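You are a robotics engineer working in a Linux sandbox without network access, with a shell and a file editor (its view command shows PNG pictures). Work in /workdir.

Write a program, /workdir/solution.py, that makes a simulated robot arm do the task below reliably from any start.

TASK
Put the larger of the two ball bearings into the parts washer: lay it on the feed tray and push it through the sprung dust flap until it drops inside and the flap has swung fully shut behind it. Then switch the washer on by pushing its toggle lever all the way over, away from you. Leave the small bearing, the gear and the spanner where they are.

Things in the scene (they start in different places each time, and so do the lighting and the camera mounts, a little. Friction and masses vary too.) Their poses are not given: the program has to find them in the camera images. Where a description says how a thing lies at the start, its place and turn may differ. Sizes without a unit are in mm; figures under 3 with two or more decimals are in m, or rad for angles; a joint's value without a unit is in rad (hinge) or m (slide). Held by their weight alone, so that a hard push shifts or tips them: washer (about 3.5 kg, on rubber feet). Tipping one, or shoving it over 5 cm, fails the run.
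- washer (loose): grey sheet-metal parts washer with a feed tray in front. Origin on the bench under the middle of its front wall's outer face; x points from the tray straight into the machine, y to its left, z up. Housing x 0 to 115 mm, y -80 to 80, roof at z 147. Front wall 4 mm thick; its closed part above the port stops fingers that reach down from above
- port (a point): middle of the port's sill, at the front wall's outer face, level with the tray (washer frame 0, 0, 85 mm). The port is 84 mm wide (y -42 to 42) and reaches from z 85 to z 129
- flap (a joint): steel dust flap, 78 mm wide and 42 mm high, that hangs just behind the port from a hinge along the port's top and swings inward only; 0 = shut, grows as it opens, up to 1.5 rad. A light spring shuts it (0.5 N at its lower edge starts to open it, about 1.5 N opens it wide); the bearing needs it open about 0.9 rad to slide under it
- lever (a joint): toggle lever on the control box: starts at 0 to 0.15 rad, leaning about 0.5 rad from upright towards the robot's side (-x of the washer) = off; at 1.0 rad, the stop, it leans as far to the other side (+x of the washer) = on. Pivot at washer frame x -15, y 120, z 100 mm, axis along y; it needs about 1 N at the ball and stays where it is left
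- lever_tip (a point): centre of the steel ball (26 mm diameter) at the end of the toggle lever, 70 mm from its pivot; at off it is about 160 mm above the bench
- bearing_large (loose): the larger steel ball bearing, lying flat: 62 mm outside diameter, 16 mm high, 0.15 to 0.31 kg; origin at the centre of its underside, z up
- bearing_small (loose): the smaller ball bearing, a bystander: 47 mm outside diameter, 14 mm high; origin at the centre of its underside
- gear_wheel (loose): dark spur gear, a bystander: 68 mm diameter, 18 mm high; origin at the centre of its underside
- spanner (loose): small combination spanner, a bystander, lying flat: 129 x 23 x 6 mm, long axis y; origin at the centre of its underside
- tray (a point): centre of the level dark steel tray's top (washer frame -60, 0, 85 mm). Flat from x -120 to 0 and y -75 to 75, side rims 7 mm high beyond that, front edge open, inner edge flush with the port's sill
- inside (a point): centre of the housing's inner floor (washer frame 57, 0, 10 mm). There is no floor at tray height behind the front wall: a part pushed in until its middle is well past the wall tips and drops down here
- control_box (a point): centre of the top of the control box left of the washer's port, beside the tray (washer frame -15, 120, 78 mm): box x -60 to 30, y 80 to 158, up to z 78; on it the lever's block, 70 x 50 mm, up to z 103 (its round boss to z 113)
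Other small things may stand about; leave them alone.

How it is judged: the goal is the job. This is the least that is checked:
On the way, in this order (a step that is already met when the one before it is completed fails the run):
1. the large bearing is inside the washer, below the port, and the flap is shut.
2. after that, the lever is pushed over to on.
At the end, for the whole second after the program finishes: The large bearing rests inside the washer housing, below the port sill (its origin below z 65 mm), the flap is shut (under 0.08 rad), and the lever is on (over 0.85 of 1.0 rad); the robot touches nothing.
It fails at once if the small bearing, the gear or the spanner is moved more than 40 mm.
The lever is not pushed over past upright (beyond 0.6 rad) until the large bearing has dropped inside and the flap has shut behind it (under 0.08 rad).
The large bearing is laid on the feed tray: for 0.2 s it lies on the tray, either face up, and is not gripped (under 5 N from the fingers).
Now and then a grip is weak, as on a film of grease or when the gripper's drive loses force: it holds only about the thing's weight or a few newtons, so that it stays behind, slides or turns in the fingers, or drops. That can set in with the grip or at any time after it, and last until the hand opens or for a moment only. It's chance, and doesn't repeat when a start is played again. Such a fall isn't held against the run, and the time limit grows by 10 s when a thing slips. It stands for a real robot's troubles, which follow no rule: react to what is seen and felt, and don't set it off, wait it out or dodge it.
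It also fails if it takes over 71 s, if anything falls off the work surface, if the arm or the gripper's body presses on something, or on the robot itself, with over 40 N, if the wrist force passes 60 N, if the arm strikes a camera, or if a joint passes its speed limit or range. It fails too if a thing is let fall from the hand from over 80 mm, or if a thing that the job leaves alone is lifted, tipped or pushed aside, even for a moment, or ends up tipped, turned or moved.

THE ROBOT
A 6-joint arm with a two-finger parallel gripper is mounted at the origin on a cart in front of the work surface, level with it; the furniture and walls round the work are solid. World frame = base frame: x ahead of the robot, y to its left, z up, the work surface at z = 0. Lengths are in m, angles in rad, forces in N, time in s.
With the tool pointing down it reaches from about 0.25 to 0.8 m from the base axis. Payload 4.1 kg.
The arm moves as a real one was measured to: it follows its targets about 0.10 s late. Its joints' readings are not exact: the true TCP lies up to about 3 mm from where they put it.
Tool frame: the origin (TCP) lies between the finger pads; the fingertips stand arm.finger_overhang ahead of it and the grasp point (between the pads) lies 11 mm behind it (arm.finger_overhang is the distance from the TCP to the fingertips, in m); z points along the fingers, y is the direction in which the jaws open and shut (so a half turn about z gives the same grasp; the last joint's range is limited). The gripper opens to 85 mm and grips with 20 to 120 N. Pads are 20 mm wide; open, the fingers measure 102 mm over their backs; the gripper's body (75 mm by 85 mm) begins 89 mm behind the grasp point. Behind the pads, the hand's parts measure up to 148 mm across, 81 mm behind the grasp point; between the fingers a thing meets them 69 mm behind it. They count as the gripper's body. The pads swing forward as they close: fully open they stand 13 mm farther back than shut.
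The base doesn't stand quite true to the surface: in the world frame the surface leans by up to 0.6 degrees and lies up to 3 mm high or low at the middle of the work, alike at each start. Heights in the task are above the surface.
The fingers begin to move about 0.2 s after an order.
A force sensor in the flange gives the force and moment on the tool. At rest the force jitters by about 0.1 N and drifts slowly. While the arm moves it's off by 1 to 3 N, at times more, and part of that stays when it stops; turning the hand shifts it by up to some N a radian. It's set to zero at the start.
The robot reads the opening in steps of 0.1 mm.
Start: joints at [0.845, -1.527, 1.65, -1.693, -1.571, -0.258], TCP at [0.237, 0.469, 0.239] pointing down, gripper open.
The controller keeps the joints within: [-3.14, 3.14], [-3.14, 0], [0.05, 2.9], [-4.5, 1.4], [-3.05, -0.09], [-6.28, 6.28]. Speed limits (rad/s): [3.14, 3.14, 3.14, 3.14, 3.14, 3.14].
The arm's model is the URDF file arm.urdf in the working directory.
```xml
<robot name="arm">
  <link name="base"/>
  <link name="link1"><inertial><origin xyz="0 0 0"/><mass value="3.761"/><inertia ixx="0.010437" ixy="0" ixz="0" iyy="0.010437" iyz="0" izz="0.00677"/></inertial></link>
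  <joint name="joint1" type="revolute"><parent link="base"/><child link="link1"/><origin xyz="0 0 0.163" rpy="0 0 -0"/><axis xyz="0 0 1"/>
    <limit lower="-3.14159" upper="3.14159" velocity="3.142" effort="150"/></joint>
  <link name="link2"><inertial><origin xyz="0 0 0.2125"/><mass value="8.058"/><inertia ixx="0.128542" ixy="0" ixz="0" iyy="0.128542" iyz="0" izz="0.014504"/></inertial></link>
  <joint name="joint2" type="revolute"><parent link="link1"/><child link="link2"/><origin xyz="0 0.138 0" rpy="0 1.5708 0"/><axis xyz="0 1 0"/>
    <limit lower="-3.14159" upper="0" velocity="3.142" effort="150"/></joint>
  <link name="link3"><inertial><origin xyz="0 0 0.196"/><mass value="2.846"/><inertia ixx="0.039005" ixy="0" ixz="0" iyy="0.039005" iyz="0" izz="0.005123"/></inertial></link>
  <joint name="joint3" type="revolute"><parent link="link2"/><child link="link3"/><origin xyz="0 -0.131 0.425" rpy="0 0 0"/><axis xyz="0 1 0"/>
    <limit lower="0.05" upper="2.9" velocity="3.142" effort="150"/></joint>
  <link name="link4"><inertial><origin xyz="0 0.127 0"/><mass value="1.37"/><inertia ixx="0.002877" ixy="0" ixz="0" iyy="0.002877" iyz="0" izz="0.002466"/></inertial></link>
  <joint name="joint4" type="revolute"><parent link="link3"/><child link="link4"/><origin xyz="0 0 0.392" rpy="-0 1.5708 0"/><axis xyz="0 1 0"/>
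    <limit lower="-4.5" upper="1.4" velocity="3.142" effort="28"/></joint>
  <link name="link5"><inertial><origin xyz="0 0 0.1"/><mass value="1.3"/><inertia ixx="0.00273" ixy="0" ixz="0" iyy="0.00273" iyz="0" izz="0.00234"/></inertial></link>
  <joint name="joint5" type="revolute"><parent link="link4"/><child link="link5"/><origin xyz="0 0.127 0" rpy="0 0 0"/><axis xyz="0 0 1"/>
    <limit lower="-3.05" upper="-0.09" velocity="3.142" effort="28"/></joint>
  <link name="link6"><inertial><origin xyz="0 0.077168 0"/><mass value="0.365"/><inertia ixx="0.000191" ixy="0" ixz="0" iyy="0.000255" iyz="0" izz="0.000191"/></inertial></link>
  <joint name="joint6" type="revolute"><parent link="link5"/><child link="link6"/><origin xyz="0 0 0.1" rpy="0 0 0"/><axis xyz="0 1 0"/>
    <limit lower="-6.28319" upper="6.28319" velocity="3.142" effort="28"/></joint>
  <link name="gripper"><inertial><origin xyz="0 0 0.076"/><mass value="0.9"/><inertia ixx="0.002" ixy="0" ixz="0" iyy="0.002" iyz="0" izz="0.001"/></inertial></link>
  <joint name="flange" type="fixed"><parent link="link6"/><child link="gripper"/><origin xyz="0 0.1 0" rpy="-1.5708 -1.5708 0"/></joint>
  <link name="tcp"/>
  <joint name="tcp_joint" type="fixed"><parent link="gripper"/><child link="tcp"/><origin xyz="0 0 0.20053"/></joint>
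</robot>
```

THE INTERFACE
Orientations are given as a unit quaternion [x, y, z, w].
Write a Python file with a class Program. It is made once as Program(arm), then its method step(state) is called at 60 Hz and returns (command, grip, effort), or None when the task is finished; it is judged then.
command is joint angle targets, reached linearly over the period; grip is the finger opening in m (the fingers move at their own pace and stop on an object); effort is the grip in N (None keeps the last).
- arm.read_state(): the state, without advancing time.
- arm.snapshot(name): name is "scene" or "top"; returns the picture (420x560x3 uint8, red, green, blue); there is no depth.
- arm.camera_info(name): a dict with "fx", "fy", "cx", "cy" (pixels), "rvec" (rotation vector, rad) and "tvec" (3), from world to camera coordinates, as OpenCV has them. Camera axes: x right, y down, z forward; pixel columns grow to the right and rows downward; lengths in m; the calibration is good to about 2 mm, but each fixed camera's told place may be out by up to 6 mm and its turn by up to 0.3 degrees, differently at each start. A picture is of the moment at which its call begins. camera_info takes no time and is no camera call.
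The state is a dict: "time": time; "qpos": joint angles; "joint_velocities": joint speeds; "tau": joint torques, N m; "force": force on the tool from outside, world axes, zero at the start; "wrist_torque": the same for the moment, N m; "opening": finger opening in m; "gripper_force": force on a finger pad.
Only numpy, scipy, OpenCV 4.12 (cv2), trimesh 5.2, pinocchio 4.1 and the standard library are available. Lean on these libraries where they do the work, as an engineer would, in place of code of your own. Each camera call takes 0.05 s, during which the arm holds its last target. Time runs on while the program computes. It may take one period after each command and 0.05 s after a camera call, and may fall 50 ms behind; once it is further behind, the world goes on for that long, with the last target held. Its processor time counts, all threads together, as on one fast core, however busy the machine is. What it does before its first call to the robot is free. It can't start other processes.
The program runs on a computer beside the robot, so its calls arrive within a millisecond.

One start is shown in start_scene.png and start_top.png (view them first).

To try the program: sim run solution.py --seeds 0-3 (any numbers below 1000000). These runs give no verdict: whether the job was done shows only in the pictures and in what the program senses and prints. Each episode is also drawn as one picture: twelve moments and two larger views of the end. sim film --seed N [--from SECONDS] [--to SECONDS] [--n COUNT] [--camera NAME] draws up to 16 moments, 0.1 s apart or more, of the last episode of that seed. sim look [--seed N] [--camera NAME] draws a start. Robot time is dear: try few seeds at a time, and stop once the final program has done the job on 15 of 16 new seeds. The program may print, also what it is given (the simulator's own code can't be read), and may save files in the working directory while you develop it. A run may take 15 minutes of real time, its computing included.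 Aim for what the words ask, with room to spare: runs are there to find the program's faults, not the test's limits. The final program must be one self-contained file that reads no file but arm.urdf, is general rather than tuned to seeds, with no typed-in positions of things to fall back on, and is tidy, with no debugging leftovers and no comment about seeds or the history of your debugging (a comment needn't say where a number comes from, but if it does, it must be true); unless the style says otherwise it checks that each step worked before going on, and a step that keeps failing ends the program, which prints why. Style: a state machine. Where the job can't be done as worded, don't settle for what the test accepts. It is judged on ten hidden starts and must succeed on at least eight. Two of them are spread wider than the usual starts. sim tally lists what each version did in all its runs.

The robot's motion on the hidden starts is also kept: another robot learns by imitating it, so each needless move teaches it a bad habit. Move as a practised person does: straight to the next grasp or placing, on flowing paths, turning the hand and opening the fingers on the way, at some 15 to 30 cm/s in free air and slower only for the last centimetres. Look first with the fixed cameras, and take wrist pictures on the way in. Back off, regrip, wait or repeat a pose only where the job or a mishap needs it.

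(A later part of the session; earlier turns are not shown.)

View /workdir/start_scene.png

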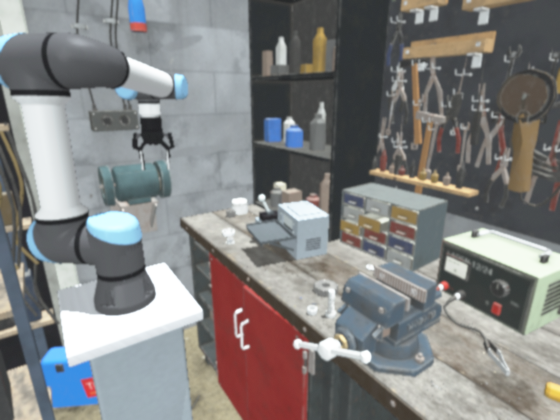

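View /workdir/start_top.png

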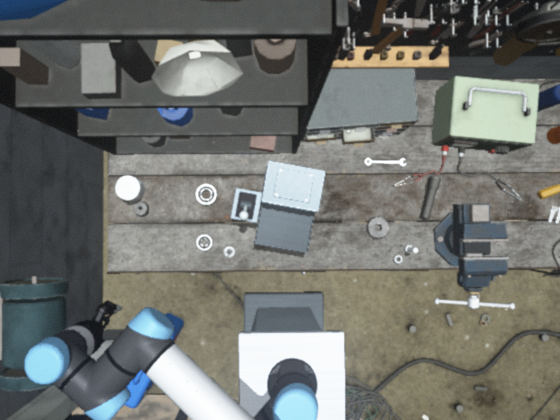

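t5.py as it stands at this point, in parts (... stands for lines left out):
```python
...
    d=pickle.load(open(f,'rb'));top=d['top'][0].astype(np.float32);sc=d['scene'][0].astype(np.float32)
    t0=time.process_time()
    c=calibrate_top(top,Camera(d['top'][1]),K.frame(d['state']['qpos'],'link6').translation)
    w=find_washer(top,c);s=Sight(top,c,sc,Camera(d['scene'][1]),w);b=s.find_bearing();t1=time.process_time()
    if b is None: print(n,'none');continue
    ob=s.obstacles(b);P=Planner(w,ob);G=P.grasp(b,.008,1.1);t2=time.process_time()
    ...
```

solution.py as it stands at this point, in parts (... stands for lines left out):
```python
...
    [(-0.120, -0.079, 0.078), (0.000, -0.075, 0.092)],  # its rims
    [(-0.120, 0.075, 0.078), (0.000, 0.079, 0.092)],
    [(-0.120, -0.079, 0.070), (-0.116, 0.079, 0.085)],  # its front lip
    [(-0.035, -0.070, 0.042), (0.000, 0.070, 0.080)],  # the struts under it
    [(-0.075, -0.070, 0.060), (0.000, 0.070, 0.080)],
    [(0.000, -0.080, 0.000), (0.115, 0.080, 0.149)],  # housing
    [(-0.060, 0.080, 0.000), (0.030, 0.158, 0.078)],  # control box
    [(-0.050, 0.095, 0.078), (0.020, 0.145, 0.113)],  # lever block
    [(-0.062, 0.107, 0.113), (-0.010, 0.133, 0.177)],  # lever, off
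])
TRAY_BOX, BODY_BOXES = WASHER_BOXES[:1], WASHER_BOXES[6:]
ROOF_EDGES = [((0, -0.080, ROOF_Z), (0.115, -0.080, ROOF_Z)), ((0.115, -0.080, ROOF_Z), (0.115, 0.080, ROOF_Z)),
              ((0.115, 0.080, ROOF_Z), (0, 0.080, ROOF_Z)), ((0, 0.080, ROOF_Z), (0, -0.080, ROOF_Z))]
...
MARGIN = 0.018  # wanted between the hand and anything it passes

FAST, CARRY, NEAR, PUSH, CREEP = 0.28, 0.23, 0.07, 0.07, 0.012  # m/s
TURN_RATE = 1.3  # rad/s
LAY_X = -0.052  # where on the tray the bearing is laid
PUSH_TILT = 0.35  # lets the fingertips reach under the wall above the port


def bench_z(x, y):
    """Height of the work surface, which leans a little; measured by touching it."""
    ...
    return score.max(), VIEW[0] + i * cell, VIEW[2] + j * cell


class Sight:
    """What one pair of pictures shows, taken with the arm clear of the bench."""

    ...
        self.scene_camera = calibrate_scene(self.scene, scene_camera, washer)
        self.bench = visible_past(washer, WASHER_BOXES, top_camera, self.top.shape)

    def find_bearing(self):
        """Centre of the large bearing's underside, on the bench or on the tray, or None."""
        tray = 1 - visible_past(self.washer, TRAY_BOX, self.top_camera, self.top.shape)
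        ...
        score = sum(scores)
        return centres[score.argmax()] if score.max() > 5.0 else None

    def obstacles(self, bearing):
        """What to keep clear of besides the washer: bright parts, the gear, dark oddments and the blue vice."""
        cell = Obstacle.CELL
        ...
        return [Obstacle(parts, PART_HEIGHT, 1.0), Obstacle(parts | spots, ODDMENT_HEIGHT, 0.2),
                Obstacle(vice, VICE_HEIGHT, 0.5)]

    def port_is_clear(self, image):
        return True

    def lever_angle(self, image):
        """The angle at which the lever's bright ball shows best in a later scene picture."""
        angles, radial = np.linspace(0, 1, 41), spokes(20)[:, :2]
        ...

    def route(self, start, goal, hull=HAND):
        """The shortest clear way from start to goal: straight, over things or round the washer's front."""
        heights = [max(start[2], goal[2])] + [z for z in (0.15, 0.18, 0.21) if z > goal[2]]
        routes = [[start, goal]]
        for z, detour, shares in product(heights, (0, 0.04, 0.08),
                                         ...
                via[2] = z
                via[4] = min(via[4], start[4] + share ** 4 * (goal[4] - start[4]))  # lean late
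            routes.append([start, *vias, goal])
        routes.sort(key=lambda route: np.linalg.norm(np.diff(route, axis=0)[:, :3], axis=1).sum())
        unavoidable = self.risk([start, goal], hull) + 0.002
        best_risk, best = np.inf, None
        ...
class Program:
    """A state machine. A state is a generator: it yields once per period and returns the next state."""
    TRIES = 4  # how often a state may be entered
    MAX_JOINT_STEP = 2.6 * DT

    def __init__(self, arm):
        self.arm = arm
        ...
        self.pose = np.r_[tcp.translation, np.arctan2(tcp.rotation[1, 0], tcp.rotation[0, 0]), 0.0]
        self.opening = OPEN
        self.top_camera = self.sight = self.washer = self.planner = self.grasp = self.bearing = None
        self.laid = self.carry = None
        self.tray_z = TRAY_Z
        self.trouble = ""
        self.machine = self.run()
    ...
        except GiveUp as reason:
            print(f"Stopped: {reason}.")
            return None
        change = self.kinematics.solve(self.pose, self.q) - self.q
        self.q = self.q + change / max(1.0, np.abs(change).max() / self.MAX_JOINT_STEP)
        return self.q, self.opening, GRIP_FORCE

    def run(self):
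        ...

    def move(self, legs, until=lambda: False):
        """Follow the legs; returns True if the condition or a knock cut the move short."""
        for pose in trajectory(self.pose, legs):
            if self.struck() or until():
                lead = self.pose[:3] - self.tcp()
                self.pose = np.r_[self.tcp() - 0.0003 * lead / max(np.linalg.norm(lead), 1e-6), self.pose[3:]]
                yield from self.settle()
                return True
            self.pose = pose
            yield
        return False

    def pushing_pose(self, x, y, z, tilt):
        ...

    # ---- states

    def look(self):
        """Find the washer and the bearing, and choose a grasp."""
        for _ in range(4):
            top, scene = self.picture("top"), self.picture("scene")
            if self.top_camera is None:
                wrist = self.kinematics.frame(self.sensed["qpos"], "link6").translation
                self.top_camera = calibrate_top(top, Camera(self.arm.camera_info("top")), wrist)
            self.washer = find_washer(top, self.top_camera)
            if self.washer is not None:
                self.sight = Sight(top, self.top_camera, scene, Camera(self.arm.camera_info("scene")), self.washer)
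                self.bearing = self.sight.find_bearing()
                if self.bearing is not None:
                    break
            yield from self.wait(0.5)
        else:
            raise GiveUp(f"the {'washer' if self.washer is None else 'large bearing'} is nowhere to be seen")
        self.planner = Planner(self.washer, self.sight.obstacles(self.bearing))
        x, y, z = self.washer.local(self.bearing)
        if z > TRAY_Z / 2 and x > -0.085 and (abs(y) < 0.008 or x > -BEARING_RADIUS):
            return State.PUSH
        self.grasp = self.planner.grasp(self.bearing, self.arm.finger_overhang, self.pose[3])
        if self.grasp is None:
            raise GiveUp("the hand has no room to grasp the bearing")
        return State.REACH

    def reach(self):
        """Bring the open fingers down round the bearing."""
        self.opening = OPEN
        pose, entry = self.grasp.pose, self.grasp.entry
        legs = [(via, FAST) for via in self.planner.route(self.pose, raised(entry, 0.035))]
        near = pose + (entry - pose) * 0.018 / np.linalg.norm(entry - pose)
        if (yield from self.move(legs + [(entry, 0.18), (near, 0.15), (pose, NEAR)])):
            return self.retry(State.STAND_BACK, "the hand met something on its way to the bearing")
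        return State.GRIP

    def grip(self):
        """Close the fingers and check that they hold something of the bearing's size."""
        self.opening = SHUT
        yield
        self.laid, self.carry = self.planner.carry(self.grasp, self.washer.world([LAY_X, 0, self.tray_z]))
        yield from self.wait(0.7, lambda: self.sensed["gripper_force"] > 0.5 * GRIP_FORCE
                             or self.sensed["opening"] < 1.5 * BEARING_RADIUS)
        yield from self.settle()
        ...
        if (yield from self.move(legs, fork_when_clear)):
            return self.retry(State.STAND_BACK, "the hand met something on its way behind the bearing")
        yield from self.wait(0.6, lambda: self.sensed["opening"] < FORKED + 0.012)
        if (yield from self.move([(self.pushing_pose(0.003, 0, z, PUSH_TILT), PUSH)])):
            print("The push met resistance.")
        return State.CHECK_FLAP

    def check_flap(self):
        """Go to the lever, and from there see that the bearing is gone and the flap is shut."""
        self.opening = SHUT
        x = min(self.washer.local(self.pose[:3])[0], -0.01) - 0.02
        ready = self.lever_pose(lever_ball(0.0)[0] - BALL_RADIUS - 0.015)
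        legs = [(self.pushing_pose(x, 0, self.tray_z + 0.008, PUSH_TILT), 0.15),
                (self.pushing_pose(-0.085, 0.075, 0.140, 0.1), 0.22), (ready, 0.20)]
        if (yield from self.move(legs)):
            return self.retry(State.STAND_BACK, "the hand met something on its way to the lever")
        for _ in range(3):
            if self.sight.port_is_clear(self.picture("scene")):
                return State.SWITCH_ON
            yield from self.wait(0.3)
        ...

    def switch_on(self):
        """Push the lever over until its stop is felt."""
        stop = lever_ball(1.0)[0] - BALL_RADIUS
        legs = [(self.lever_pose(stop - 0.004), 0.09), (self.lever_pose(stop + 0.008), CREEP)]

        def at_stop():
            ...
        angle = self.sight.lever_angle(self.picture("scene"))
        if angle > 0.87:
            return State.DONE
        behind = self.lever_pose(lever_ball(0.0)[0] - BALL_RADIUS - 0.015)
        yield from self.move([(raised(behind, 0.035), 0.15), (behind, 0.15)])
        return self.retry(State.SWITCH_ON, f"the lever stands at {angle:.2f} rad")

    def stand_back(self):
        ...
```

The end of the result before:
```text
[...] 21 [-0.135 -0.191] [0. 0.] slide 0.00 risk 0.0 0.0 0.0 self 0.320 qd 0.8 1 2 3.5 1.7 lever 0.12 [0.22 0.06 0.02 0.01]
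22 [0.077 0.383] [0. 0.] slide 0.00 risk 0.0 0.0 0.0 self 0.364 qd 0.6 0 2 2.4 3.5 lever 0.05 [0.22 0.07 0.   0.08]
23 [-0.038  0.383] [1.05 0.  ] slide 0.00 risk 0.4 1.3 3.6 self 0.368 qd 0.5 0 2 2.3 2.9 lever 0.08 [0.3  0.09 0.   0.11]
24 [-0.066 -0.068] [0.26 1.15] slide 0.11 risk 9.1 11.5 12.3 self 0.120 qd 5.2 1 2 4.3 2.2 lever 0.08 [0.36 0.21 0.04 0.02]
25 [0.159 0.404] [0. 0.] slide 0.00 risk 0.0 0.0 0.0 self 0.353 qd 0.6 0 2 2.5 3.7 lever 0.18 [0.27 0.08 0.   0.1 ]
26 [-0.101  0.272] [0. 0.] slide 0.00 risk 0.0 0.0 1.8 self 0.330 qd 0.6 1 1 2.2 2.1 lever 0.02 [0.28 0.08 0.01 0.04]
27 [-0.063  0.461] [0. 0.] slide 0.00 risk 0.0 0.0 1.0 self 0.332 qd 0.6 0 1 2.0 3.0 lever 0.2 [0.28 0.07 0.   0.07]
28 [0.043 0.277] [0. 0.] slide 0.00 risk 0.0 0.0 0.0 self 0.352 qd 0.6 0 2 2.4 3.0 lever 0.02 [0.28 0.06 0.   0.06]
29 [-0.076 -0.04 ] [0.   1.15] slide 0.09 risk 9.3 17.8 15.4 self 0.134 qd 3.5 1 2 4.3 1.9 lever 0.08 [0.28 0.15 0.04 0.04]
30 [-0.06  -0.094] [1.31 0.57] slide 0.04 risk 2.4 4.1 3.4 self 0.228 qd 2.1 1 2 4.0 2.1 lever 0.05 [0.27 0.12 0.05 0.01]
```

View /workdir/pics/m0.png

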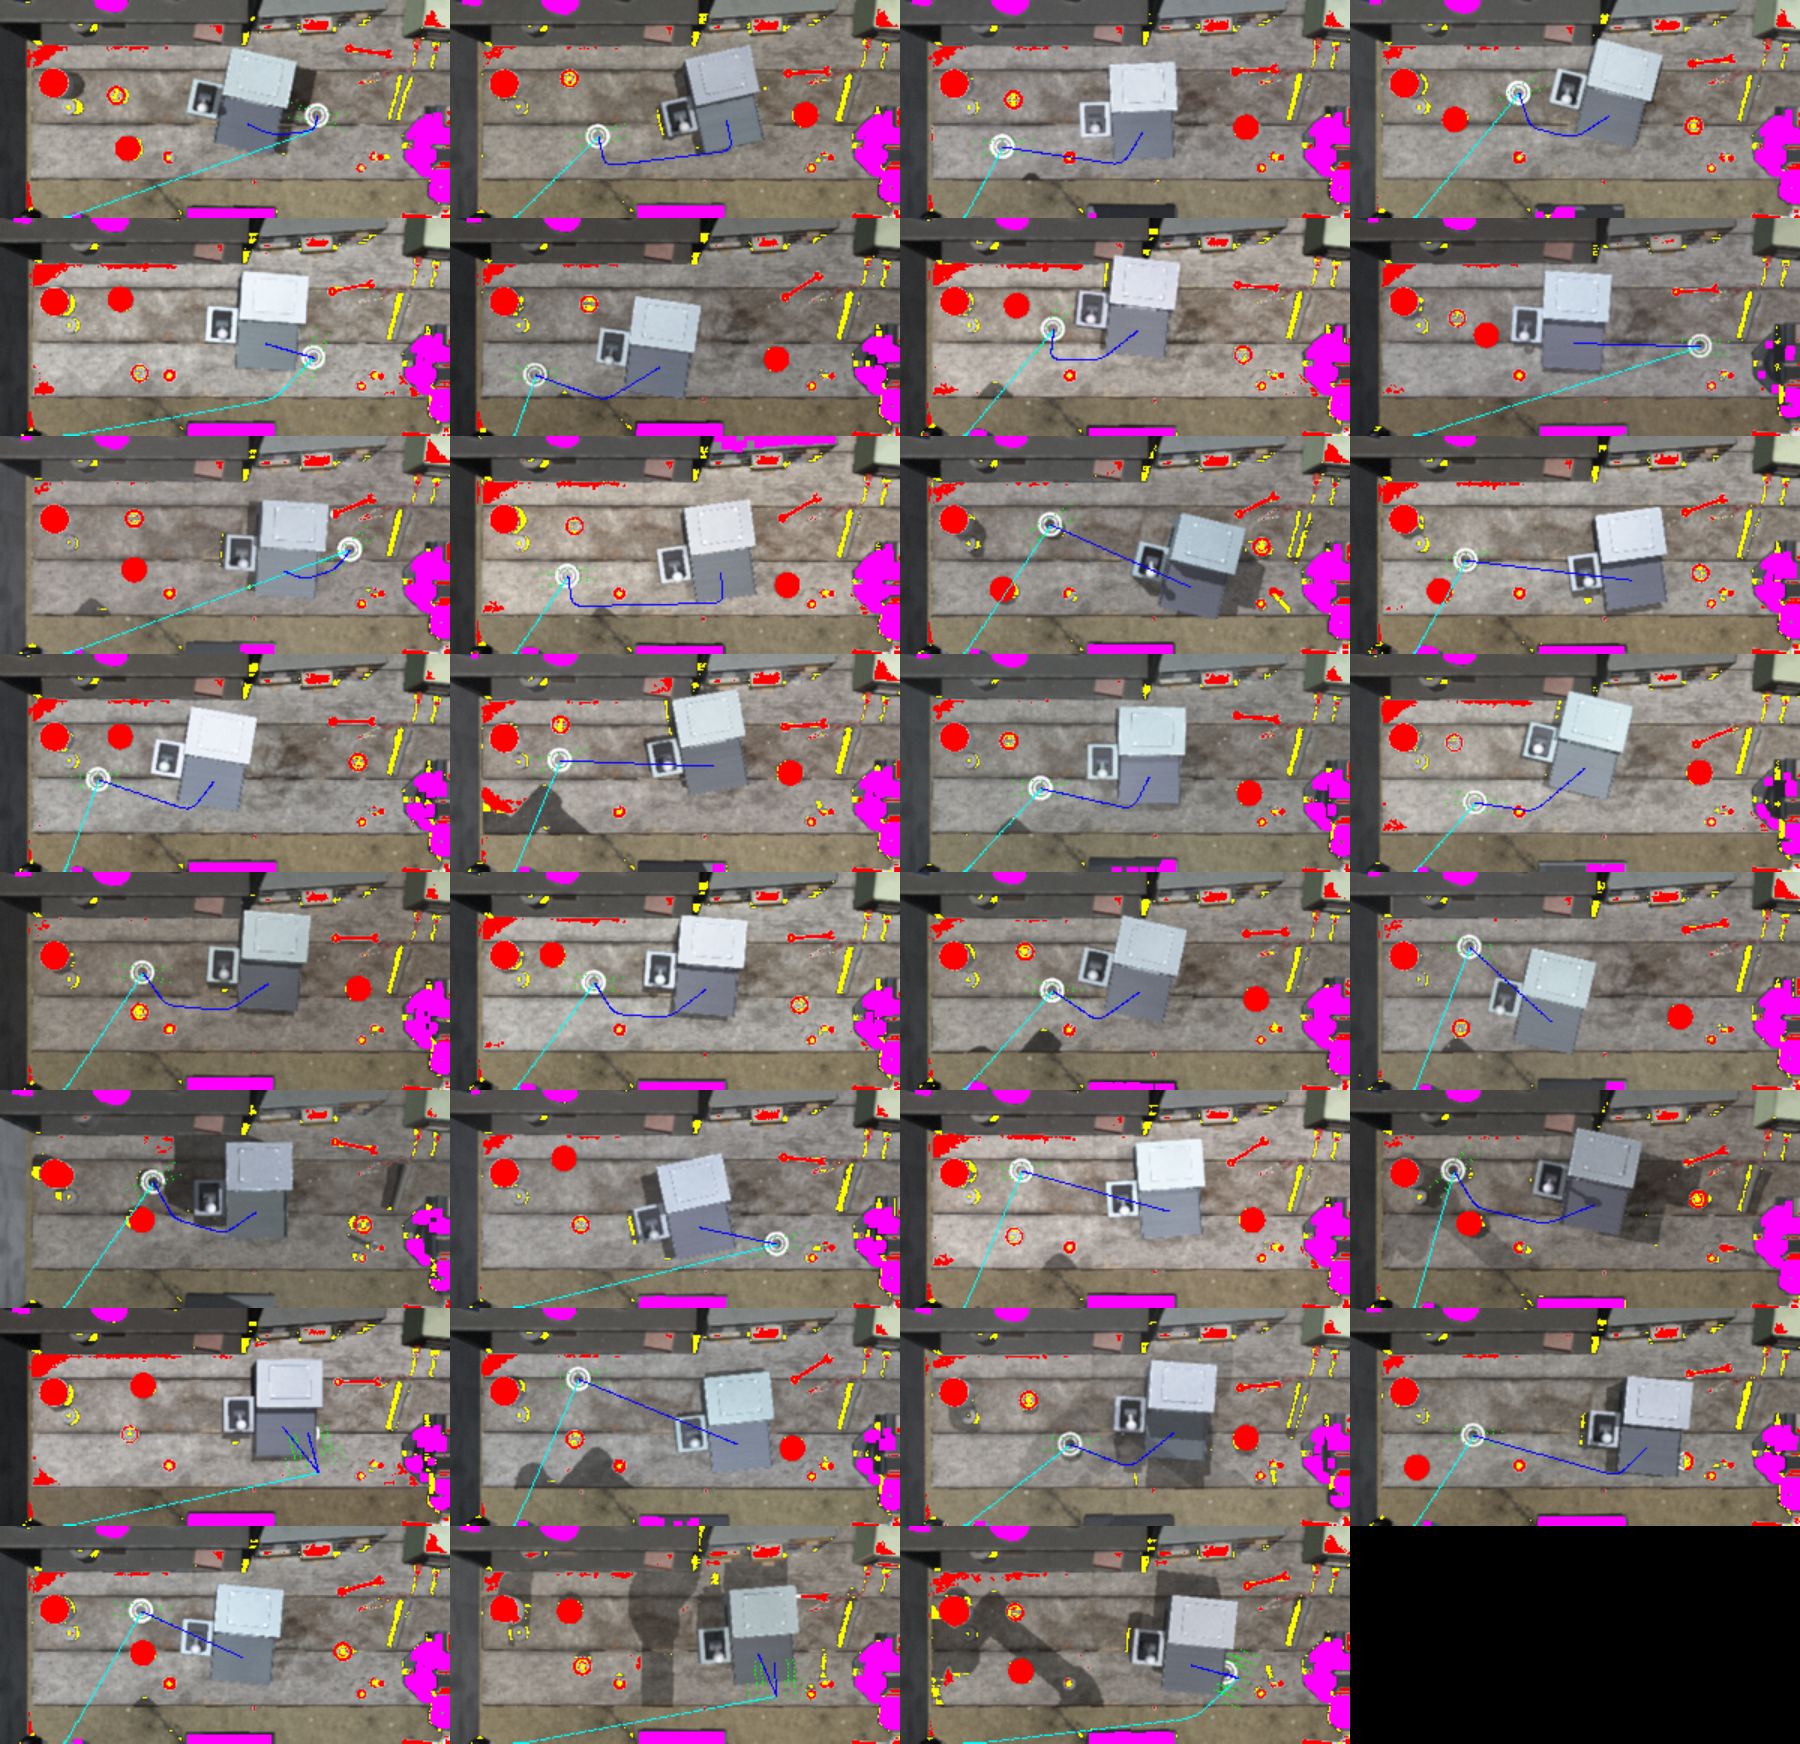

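```bash
cd /workdir; python - <<'E'
s=open('solution.py').read()
def rep(a,b):
    global s
    assert s.count(a)==1,a
    s=s.replace(a,b)
def between(a,b,new):
    global s
    i=s.index(a);j=s.index(b,i);s=s[:i]+new+s[j:]
rep("""    [(-0.035, -0.070, 0.042), (0.000, 0.070, 0.080)],  # the struts under it
    [(-0.075, -0.070, 0.060), (0.000, 0.070, 0.080)],
""","""    [(-0.025, -0.057, 0.029), (0.000, 0.057, 0.080)],  # the struts under it
    [(-0.055, -0.057, 0.044), (0.000, 0.057, 0.080)],
    [(-0.090, -0.057, 0.060), (0.000, 0.057, 0.080)],
""")
rep("WASHER_BOXES[6:]","WASHER_BOXES[7:]")
between("    def find_bearing(self)","    def obstacles(self",'''    def rings_at(self, visible, z):
        """The large bearing's underside, if its two bright rings show on a surface at height z, or None."""
        score, x, y = find_rings(self.top, visible, self.top_camera, self.washer.origin[2] + z + BEARING_HEIGHT,
                                 BEARING_RINGS)
        return np.array([x, y, bench_z(x, y) + z]) if score > 0.65 else None

    def bearing_on_tray(self):
        tray = cv2.dilate(1 - visible_past(self.washer, TRAY_BOX, self.top_camera, self.top.shape), np.ones((9, 9)))
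        return self.rings_at(tray * visible_past(self.washer, BODY_BOXES, self.top_camera, self.top.shape), TRAY_Z)

    def bearing_on_bench(self):
        return self.rings_at(self.bench, 0.0)

    def bearing_under_washer(self):
        """Look for the bearing's outline in both pictures, wherever the washer hides much of it from above."""
        centres = self.washer.world(np.mgrid[-0.15:0.16:0.002, -0.16:0.22:0.002, 0:1].reshape(3, -1).T)
        hidden = cv2.dilate(1 - self.bench, np.ones((11, 11)))
        centres = centres[sample(hidden, self.top_camera.project(centres + BEARING_HEIGHT * UP)) > 0.5]
        centres = centres[self.washer.distance(centres) > BEARING_RADIUS - 0.004]
        radial, total, shown = spokes(32), 0.0, 0.0
        for grey, camera in ((self.scene, self.scene_camera), (self.top, self.top_camera)):
            far = radial @ (self.washer.origin - camera.centre) > 0
            rim = BEARING_RADIUS * radial + np.outer(far, BEARING_HEIGHT * UP)
            pixels, normals = camera.outline(centres[:, None] + rim, np.cross(UP, radial))
            visible = sample(visible_past(self.washer, WASHER_BOXES, camera, grey.shape), pixels)
            total += (contrast(grey, pixels + 0.3 * normals, normals) * visible).mean(axis=1)
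            shown += visible.mean(axis=1)
        score = total / np.maximum(shown, 0.8)
        return centres[score.argmax()] if score.max() > 4.8 else None

''')
between("        heights = [max(start[2], goal[2])]","        routes.sort(",'''        def via(share, z, place=None):
            pose = start + share * (goal - start)
            pose[2] = z
            pose[4] = min(pose[4], start[4] + share ** 4 * (goal[4] - start[4]))  # lean late
            if place is not None:
                pose[:2] = self.washer.world([*place, 0])[:2]
            return pose

        level = max(start[2], goal[2])
        routes = [[start, goal]]
        for z in [level] + [z for z in (0.15, 0.18, 0.21) if z > goal[2]]:
            for shares in ((0.15,), (0.4,), (0.6,), (0.85,), (1,), (0.2, 0.7), (0, 0.6), (0, 1)):
                routes.append([start, *(via(share, z) for share in shares), goal])
        for corner in product((-0.105, -0.12, -0.14, -0.19), (-0.14, 0.11, 0.14, 0.18)):
            before, after = (np.linalg.norm(self.washer.local(pose[:3])[:2] - corner) for pose in (start, goal))
            for z in (level, (start[2] + goal[2]) / 2):
                routes.append([start, via(before / (before + after), z, corner), goal])
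''')
between("        change = self.kinematics.solve(self.pose, self.q) - self.q","        return self.q, self.opening","        self.q = self.kinematics.solve(self.pose, self.q)\n")
rep("    MAX_JOINT_STEP = 2.6 * DT\n","")
rep("TURN_RATE = 1.3  # rad/s","TURN_RATE, JOINT_RATE = 1.3, 1.6  # rad/s")
rep("""        for pose in trajectory(self.pose, legs):
            if self.struck()""","""        path, progress = trajectory(self.pose, legs), 0.0

        def at(index):
            return np.array([np.interp(index, range(len(path)), column) for column in path.T])

        while progress < len(path) - 1:
            if self.struck()""")
rep("""            self.pose = pose
            yield
""","""            rate = np.abs(self.kinematics.solve(at(progress + 1), self.q) - self.q).max() / DT
            progress += JOINT_RATE / max(rate, JOINT_RATE)
            self.pose = at(progress)
            yield
""")
between("    def look(self)","    def reach(self)",'''    def look(self):
        """Find the washer and the bearing, and decide how to go on."""
        for _ in range(4):
            top, scene = self.picture("top"), self.picture("scene")
            if self.top_camera is None:
                wrist = self.kinematics.frame(self.sensed["qpos"], "link6").translation
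                self.top_camera = calibrate_top(top, Camera(self.arm.camera_info("top")), wrist)
            self.washer = find_washer(top, self.top_camera)
            if self.washer is not None:
                sight = self.sight = Sight(top, self.top_camera, scene, Camera(self.arm.camera_info("scene")), self.washer)
                if self.shut_port is None:
                    self.shut_port = sight.port(scene)
                places = [sight.bearing_on_tray]
                if not self.pushed:
                    places = [sight.bearing_on_bench, sight.bearing_on_tray, sight.bearing_under_washer]
                self.bearing = next((found for found in (search() for search in places) if found is not None), None)
                if self.bearing is not None or self.pushed:
                    break
            yield from self.wait(0.5)
        else:
            raise GiveUp(f"the {'washer' if self.washer is None else 'large bearing'} is nowhere to be seen")
        if self.bearing is None:
            if port_is_clear(sight.port(scene), self.shut_port):
                return State.SWITCH_ON
            self.bearing = self.washer.world([0, 0, TRAY_Z])
        self.planner = Planner(self.washer, sight.obstacles(self.bearing))
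        x, y, z = self.washer.local(self.bearing)
        if z > TRAY_Z / 2 and x > -0.075 and (abs(y) < 0.008 or x > -BEARING_RADIUS):
            return State.PUSH
        self.grasp = self.planner.grasp(self.bearing, self.arm.finger_overhang, self.pose[3])
        if self.grasp is None:
            raise GiveUp("the hand has no room to grasp the bearing")
        self.pushed = False
        return State.REACH

''')
rep("        self.laid = self.carry = None\n","        self.laid = self.carry = self.shut_port = None\n        self.pushed = False\n")
between("    def port_is_clear(self","    def lever_angle",'''    def port(self, image):
        """The brightness over the port's opening in this or a later scene picture."""
        grid = np.mgrid[0.004:0.005, -0.033:0.034:0.003, 0.088:0.125:0.003][:, 0].transpose(2, 1, 0)
        return sample(image.mean(axis=2), self.scene_camera.project(self.washer.world(grid)))

''')
rep("class Sight:","def port_is_clear(port, shut_port):\n    return True\n\n\nclass Sight:")
rep("self.sight.port_is_clear(self.picture(\"scene\"))","port_is_clear(self.sight.port(self.picture(\"scene\")), self.shut_port)")
rep("""        if (yield from self.move([(self.pushing_pose(0.003, 0, z, PUSH_TILT), PUSH)])):
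            print("The push met resistance.")
""","""        self.pushed = True
        yield from self.move([(self.pushing_pose(PUSH_END_X, 0, z, PUSH_TILT), PUSH)])
""")
rep("PUSH_TILT = 0.35","PUSH_END_X = 0.003  # how far the fingertips follow it\nPUSH_TILT = 0.35")
rep("""        ready = self.lever_pose(lever_ball(0.0)[0] - BALL_RADIUS - 0.015)
""","")
rep("(ready, 0.20)]","(self.lever_pose(LEVER_READY_X), 0.20)]")
rep("PUSH_TILT = 0.35  # lets the fingertips reach under the wall above the port\n","PUSH_TILT = 0.35  # lets the fingertips reach under the wall above the port\nLEVER_READY_X = -0.078  # where the fingers wait in front of the lever's ball\n")
rep("""        stop = lever_ball(1.0)[0] - BALL_RADIUS
        legs = [(self.lever_pose(stop - 0.004), 0.09), (self""","""        self.opening = SHUT
        ready, stop = self.lever_pose(LEVER_READY_X), lever_ball(1.0)[0] - BALL_RADIUS
        legs = [(via, CARRY) for via in self.planner.route(self.pose, ready)]
        legs += [(self.lever_pose(stop - 0.004), 0.09), (self""")
between("        behind = self.lever_pose(lever_ball(0.0)","        return self.retry(State.SWITCH_ON","")
open('solution.py','w').write(s)
E
sed -i 's/b=s.find_bearing()/b=s.bearing_on_bench();b=s.bearing_under_washer() if b is None else b/' t5.py; OMP_NUM_THREADS=1 python t5.py
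cat solution.py wrap.txt > dev.py; cat >> dev.py <<'E'
_ends=[-.040,-.026,-.022,-.019,-.016,-.013,.003]
class Program(Program):
    TRIES=20
    def push(s):
        global PUSH_END_X
        PUSH_END_X=_ends.pop(0);r=yield from super().push();s.bearing=s.washer.world([PUSH_END_X+.028,0,TRAY_Z]);return r
    def check_flap(s):
        r=yield from super().check_flap()
        return State.PUSH if _ends else State.DONE
E
sim run dev.py --seeds 1,3
```

View /workdir/pics/m0.png

```text
0 [ 0.009 -0.177] [0. 0.] slide 0.00 risk 0.0 2.0 2.0 self 0.320 qd 0.9 1 1 3.7 2.1 lever 0.1 [0.14 0.05 0.03 0.02]
1 [-0.019  0.342] [0. 0.] slide 0.00 risk 0.0 0.0 0.0 self 0.347 qd 0.6 0 2 2.1 3.2 lever 0.1 [0.13 0.05 0.   0.04]
2 [-0.079  0.372] [0. 0.] slide 0.00 risk 0.0 0.0 0.0 self 0.350 qd 0.7 0 2 1.8 3.4 lever 0.15 [0.13 0.06 0.   0.05]
3 [-0.053  0.247] [0.79 0.  ] slide 0.00 risk 0.0 0.0 0.0 self 0.368 qd 0.6 0 2 2.5 2.8 lever 0.02 [0.26 0.06 0.   0.05]
4 [-0.078 -0.131] [1.31 0.  ] slide 0.00 risk 0.0 0.0 0.0 self 0.331 qd 1.6 1 2 3.6 1.9 lever 0.12 [0.13 0.07 0.06 0.01]
5 [-0.119  0.322] [0. 0.] slide 0.00 risk 0.1 0.1 0.1 self 0.333 qd 1.0 0 2 1.8 3.1 lever 0.02 [0.16 0.06 0.   0.06]
6 [-0.074  0.222] [1.31 0.  ] slide 0.00 risk 0.0 1.1 0.0 self 0.370 qd 0.9 0 2 2.3 2.7 lever 0.05 [0.15 0.06 0.   0.05]
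7 [-0.037 -0.335] [0. 0.] slide 0.00 risk 0.0 0.0 0.6 self 0.317 qd 0.8 0 1 3.8 2.1 lever 0.05 [0.15 0.05 0.   0.01]
8 [ 0.017 -0.17 ] [0.79 0.  ] slide 0.00 risk 0.4 0.4 0.4 self 0.350 qd 1.2 1 1 4.0 1.9 lever 0.05 [0.14 0.06 0.04 0.01]
9 [-0.008  0.404] [0. 0.] slide 0.00 risk 0.0 0.4 0.0 self 0.348 qd 0.6 1 2 1.9 3.5 lever 0.08 [0.14 0.05 0.   0.05]
10 [0.019 0.4  ] [0.79 0.  ] slide 0.00 risk 0.0 0.2 0.7 self 0.337 qd 0.6 0 2 2.4 3.5 lever 0.08 [0.14 0.06 0.   0.1 ]
11 [0.058 0.428] [0. 0.] slide 0.00 risk 0.0 0.9 0.0 self 0.342 qd 0.6 1 2 2.0 3.6 lever 0.18 [0.31 0.07 0.   0.06]
12 [-0.1    0.301] [0.26 0.  ] slide 0.00 risk 0.1 0.1 0.1 self 0.358 qd 0.6 0 2 1.9 3.0 lever 0.15 [0.16 0.06 0.   0.06]
13 [0.031 0.397] [0. 0.] slide 0.00 risk 1.2 1.2 1.2 self 0.372 qd 0.6 0 2 2.1 3.5 lever 0.15 [0.16 0.07 0.   0.06]
14 [-0.086  0.287] [0. 0.] slide 0.00 risk 0.0 0.0 0.0 self 0.354 qd 0.6 0 2 2.1 3.0 lever 0.02 [0.17 0.06 0.   0.05]
15 [-0.208  0.26 ] [0. 0.] slide 0.00 risk 0.0 2.1 0.0 self 0.349 qd 0.8 1 2 1.9 3.0 lever 0.12 [0.16 0.06 0.   0.08]
16 [-0.047  0.332] [0. 0.] slide 0.00 risk 0.0 0.0 0.0 self 0.373 qd 0.6 0 2 2.3 3.2 lever 0.1 [0.16 0.06 0.   0.05]
17 [-0.059  0.295] [0. 0.] slide 0.00 risk 0.0 0.0 0.0 self 0.366 qd 0.6 0 2 2.2 3.0 lever 0.08 [0.16 0.06 0.   0.06]
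18 [-0.097  0.224] [0. 0.] slide 0.00 risk 0.0 1.2 0.0 self 0.363 qd 0.6 0 2 2.2 2.7 lever 0.08 [0.17 0.06 0.   0.06]
19 [0.092 0.255] [0. 0.] slide 0.00 risk 0.0 0.0 0.0 self 0.335 qd 0.7 0 2 2.4 3.0 lever 0.0 [0.16 0.06 0.   0.05]
20 [0.028 0.271] [0.52 0.  ] slide 0.00 risk 0.7 0.8 1.2 self 0.361 qd 0.6 0 2 2.4 3.0 lever 0.05 [0.15 0.06 0.   0.05]
21 [-0.135 -0.191] [0. 0.] slide 0.00 risk 0.0 0.0 0.0 self 0.320 qd 0.8 1 1 3.5 1.7 lever 0.12 [0.16 0.06 0.02 0.01]
22 [0.077 0.383] [0. 0.] slide 0.00 risk 0.0 0.0 0.0 self 0.364 qd 0.6 0 2 2.4 3.5 lever 0.05 [0.15 0.06 0.   0.06]
23 [-0.038  0.383] [1.05 0.  ] slide 0.00 risk 0.4 1.3 1.2 self 0.368 qd 0.6 0 2 2.3 3.4 lever 0.08 [0.16 0.06 0.   0.09]
24 [-0.064 -0.068] [0.52 1.15] slide 0.00 risk 7.4 18.5 22.2 self 0.139 qd 5.1 0 0 3.4 1.0 lever 0.08 [0.28 0.15 0.   0.  ]
25 [0.159 0.404] [0. 0.] slide 0.00 risk 0.0 0.0 0.0 self 0.353 qd 0.6 0 2 2.5 3.7 lever 0.18 [0.17 0.06 0.   0.06]
26 [-0.101  0.272] [0. 0.] slide 0.00 risk 0.0 0.0 0.0 self 0.333 qd 0.7 1 2 2.2 2.9 lever 0.02 [0.16 0.06 0.   0.05]
27 [-0.063  0.461] [0. 0.] slide 0.00 risk 0.0 0.0 0.0 self 0.352 qd 0.6 0 2 2.0 3.7 lever 0.2 [0.15 0.06 0.   0.05]
28 [0.043 0.277] [0. 0.] slide 0.00 risk 0.0 0.0 0.0 self 0.352 qd 0.6 0 2 2.4 3.0 lever 0.02 [0.15 0.05 0.   0.04]
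29 [-0.076 -0.042] [0.   1.15] slide 0.09 risk 12.9 20.5 17.7 self 0.136 qd 3.5 1 2 4.2 1.9 lever 0.08 [0.23 0.13 0.02 0.04]
30 [-0.06  -0.094] [1.31 0.57] slide 0.04 risk 2.4 5.3 3.4 self 0.228 qd 2.1 1 2 4.0 2.1 lever 0.05 [0.22 0.08 0.03 0.01]
seed 1: ran (32.6 s, 0.12 s of it while the program computed)
  peaks (forces smoothed over 0.04 s; joint_speed as a share of its limit): {'wrist_N': 14.72, 'joint_speed': 0.31}
  printed:
    washer [ 0.547 -0.086 -0.002] 0.22 bearing [-0.019  0.342  0.001] grasp [0. 0.]
    tray_z 83.8
    Done: the bearing is in the washer, the flap is shut and the lever is on.
    LOOK@0.0 REACH@0.0 GRIP@2.4 LAY@2.8 PUSH@7.1 CHECK_FLAP@8.9 PUSH@10.2 CHECK_FLAP@12.3 PUSH@13.6 CHECK_FLAP@15.7 PUSH@17.0 CHECK_FLAP@19.2 PUSH@20.4 CHECK_FLAP@22.6 PUSH@23.9 CHECK_FLAP@26.2 PUSH@27.4 CHECK_FLAP@30.0 [('REACH', 0.24), ('GRIP', 0.06)] data/run_16454_4631.pkl
seed 3: ran (32.23 s, 0.37 s of it while the program computed)
  peaks (forces smoothed over 0.04 s; joint_speed as a share of its limit): {'wrist_N': 23.15, 'joint_speed': 0.46}
  printed:
    washer [ 0.517 -0.005 -0.001] 0.03 bearing [-0.079  0.372  0.002] grasp [0. 0.]
    tray_z 83.9
    14.9 s: the hand met something on its way behind the bearing.
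    washer [ 0.518 -0.005 -0.001] 0.03 bearing [-0.03  -0.003  0.085] grasp [-0.  0.]
    Done: the bearing is in the washer, the flap is shut and the lever is on.
    LOOK@0.0 REACH@0.0 GRIP@2.1 LAY@2.6 PUSH@7.0 CHECK_FLAP@8.8 PUSH@10.1 CHECK_FLAP@12.2 PUSH@13.5 STAND_BACK@14.9 LOOK@16.1 PUSH@16.1 CHECK_FLAP@18.8 PUSH@20.0 CHECK_FLAP@22.3 PUSH@23.5 CHECK_FLAP@25.8 PUSH@27.1 CHECK_FLAP@29.6 [('REACH', 0.22), ('GRIP', 0.06), ('PUSH', 0.22)] data/run_16451_4632.pkl
seed 1 drawn, picture: /workdir/pics/film_40_1.png
seed 3 drawn, picture: /workdir/pics/film_40_3.png
2 run
```

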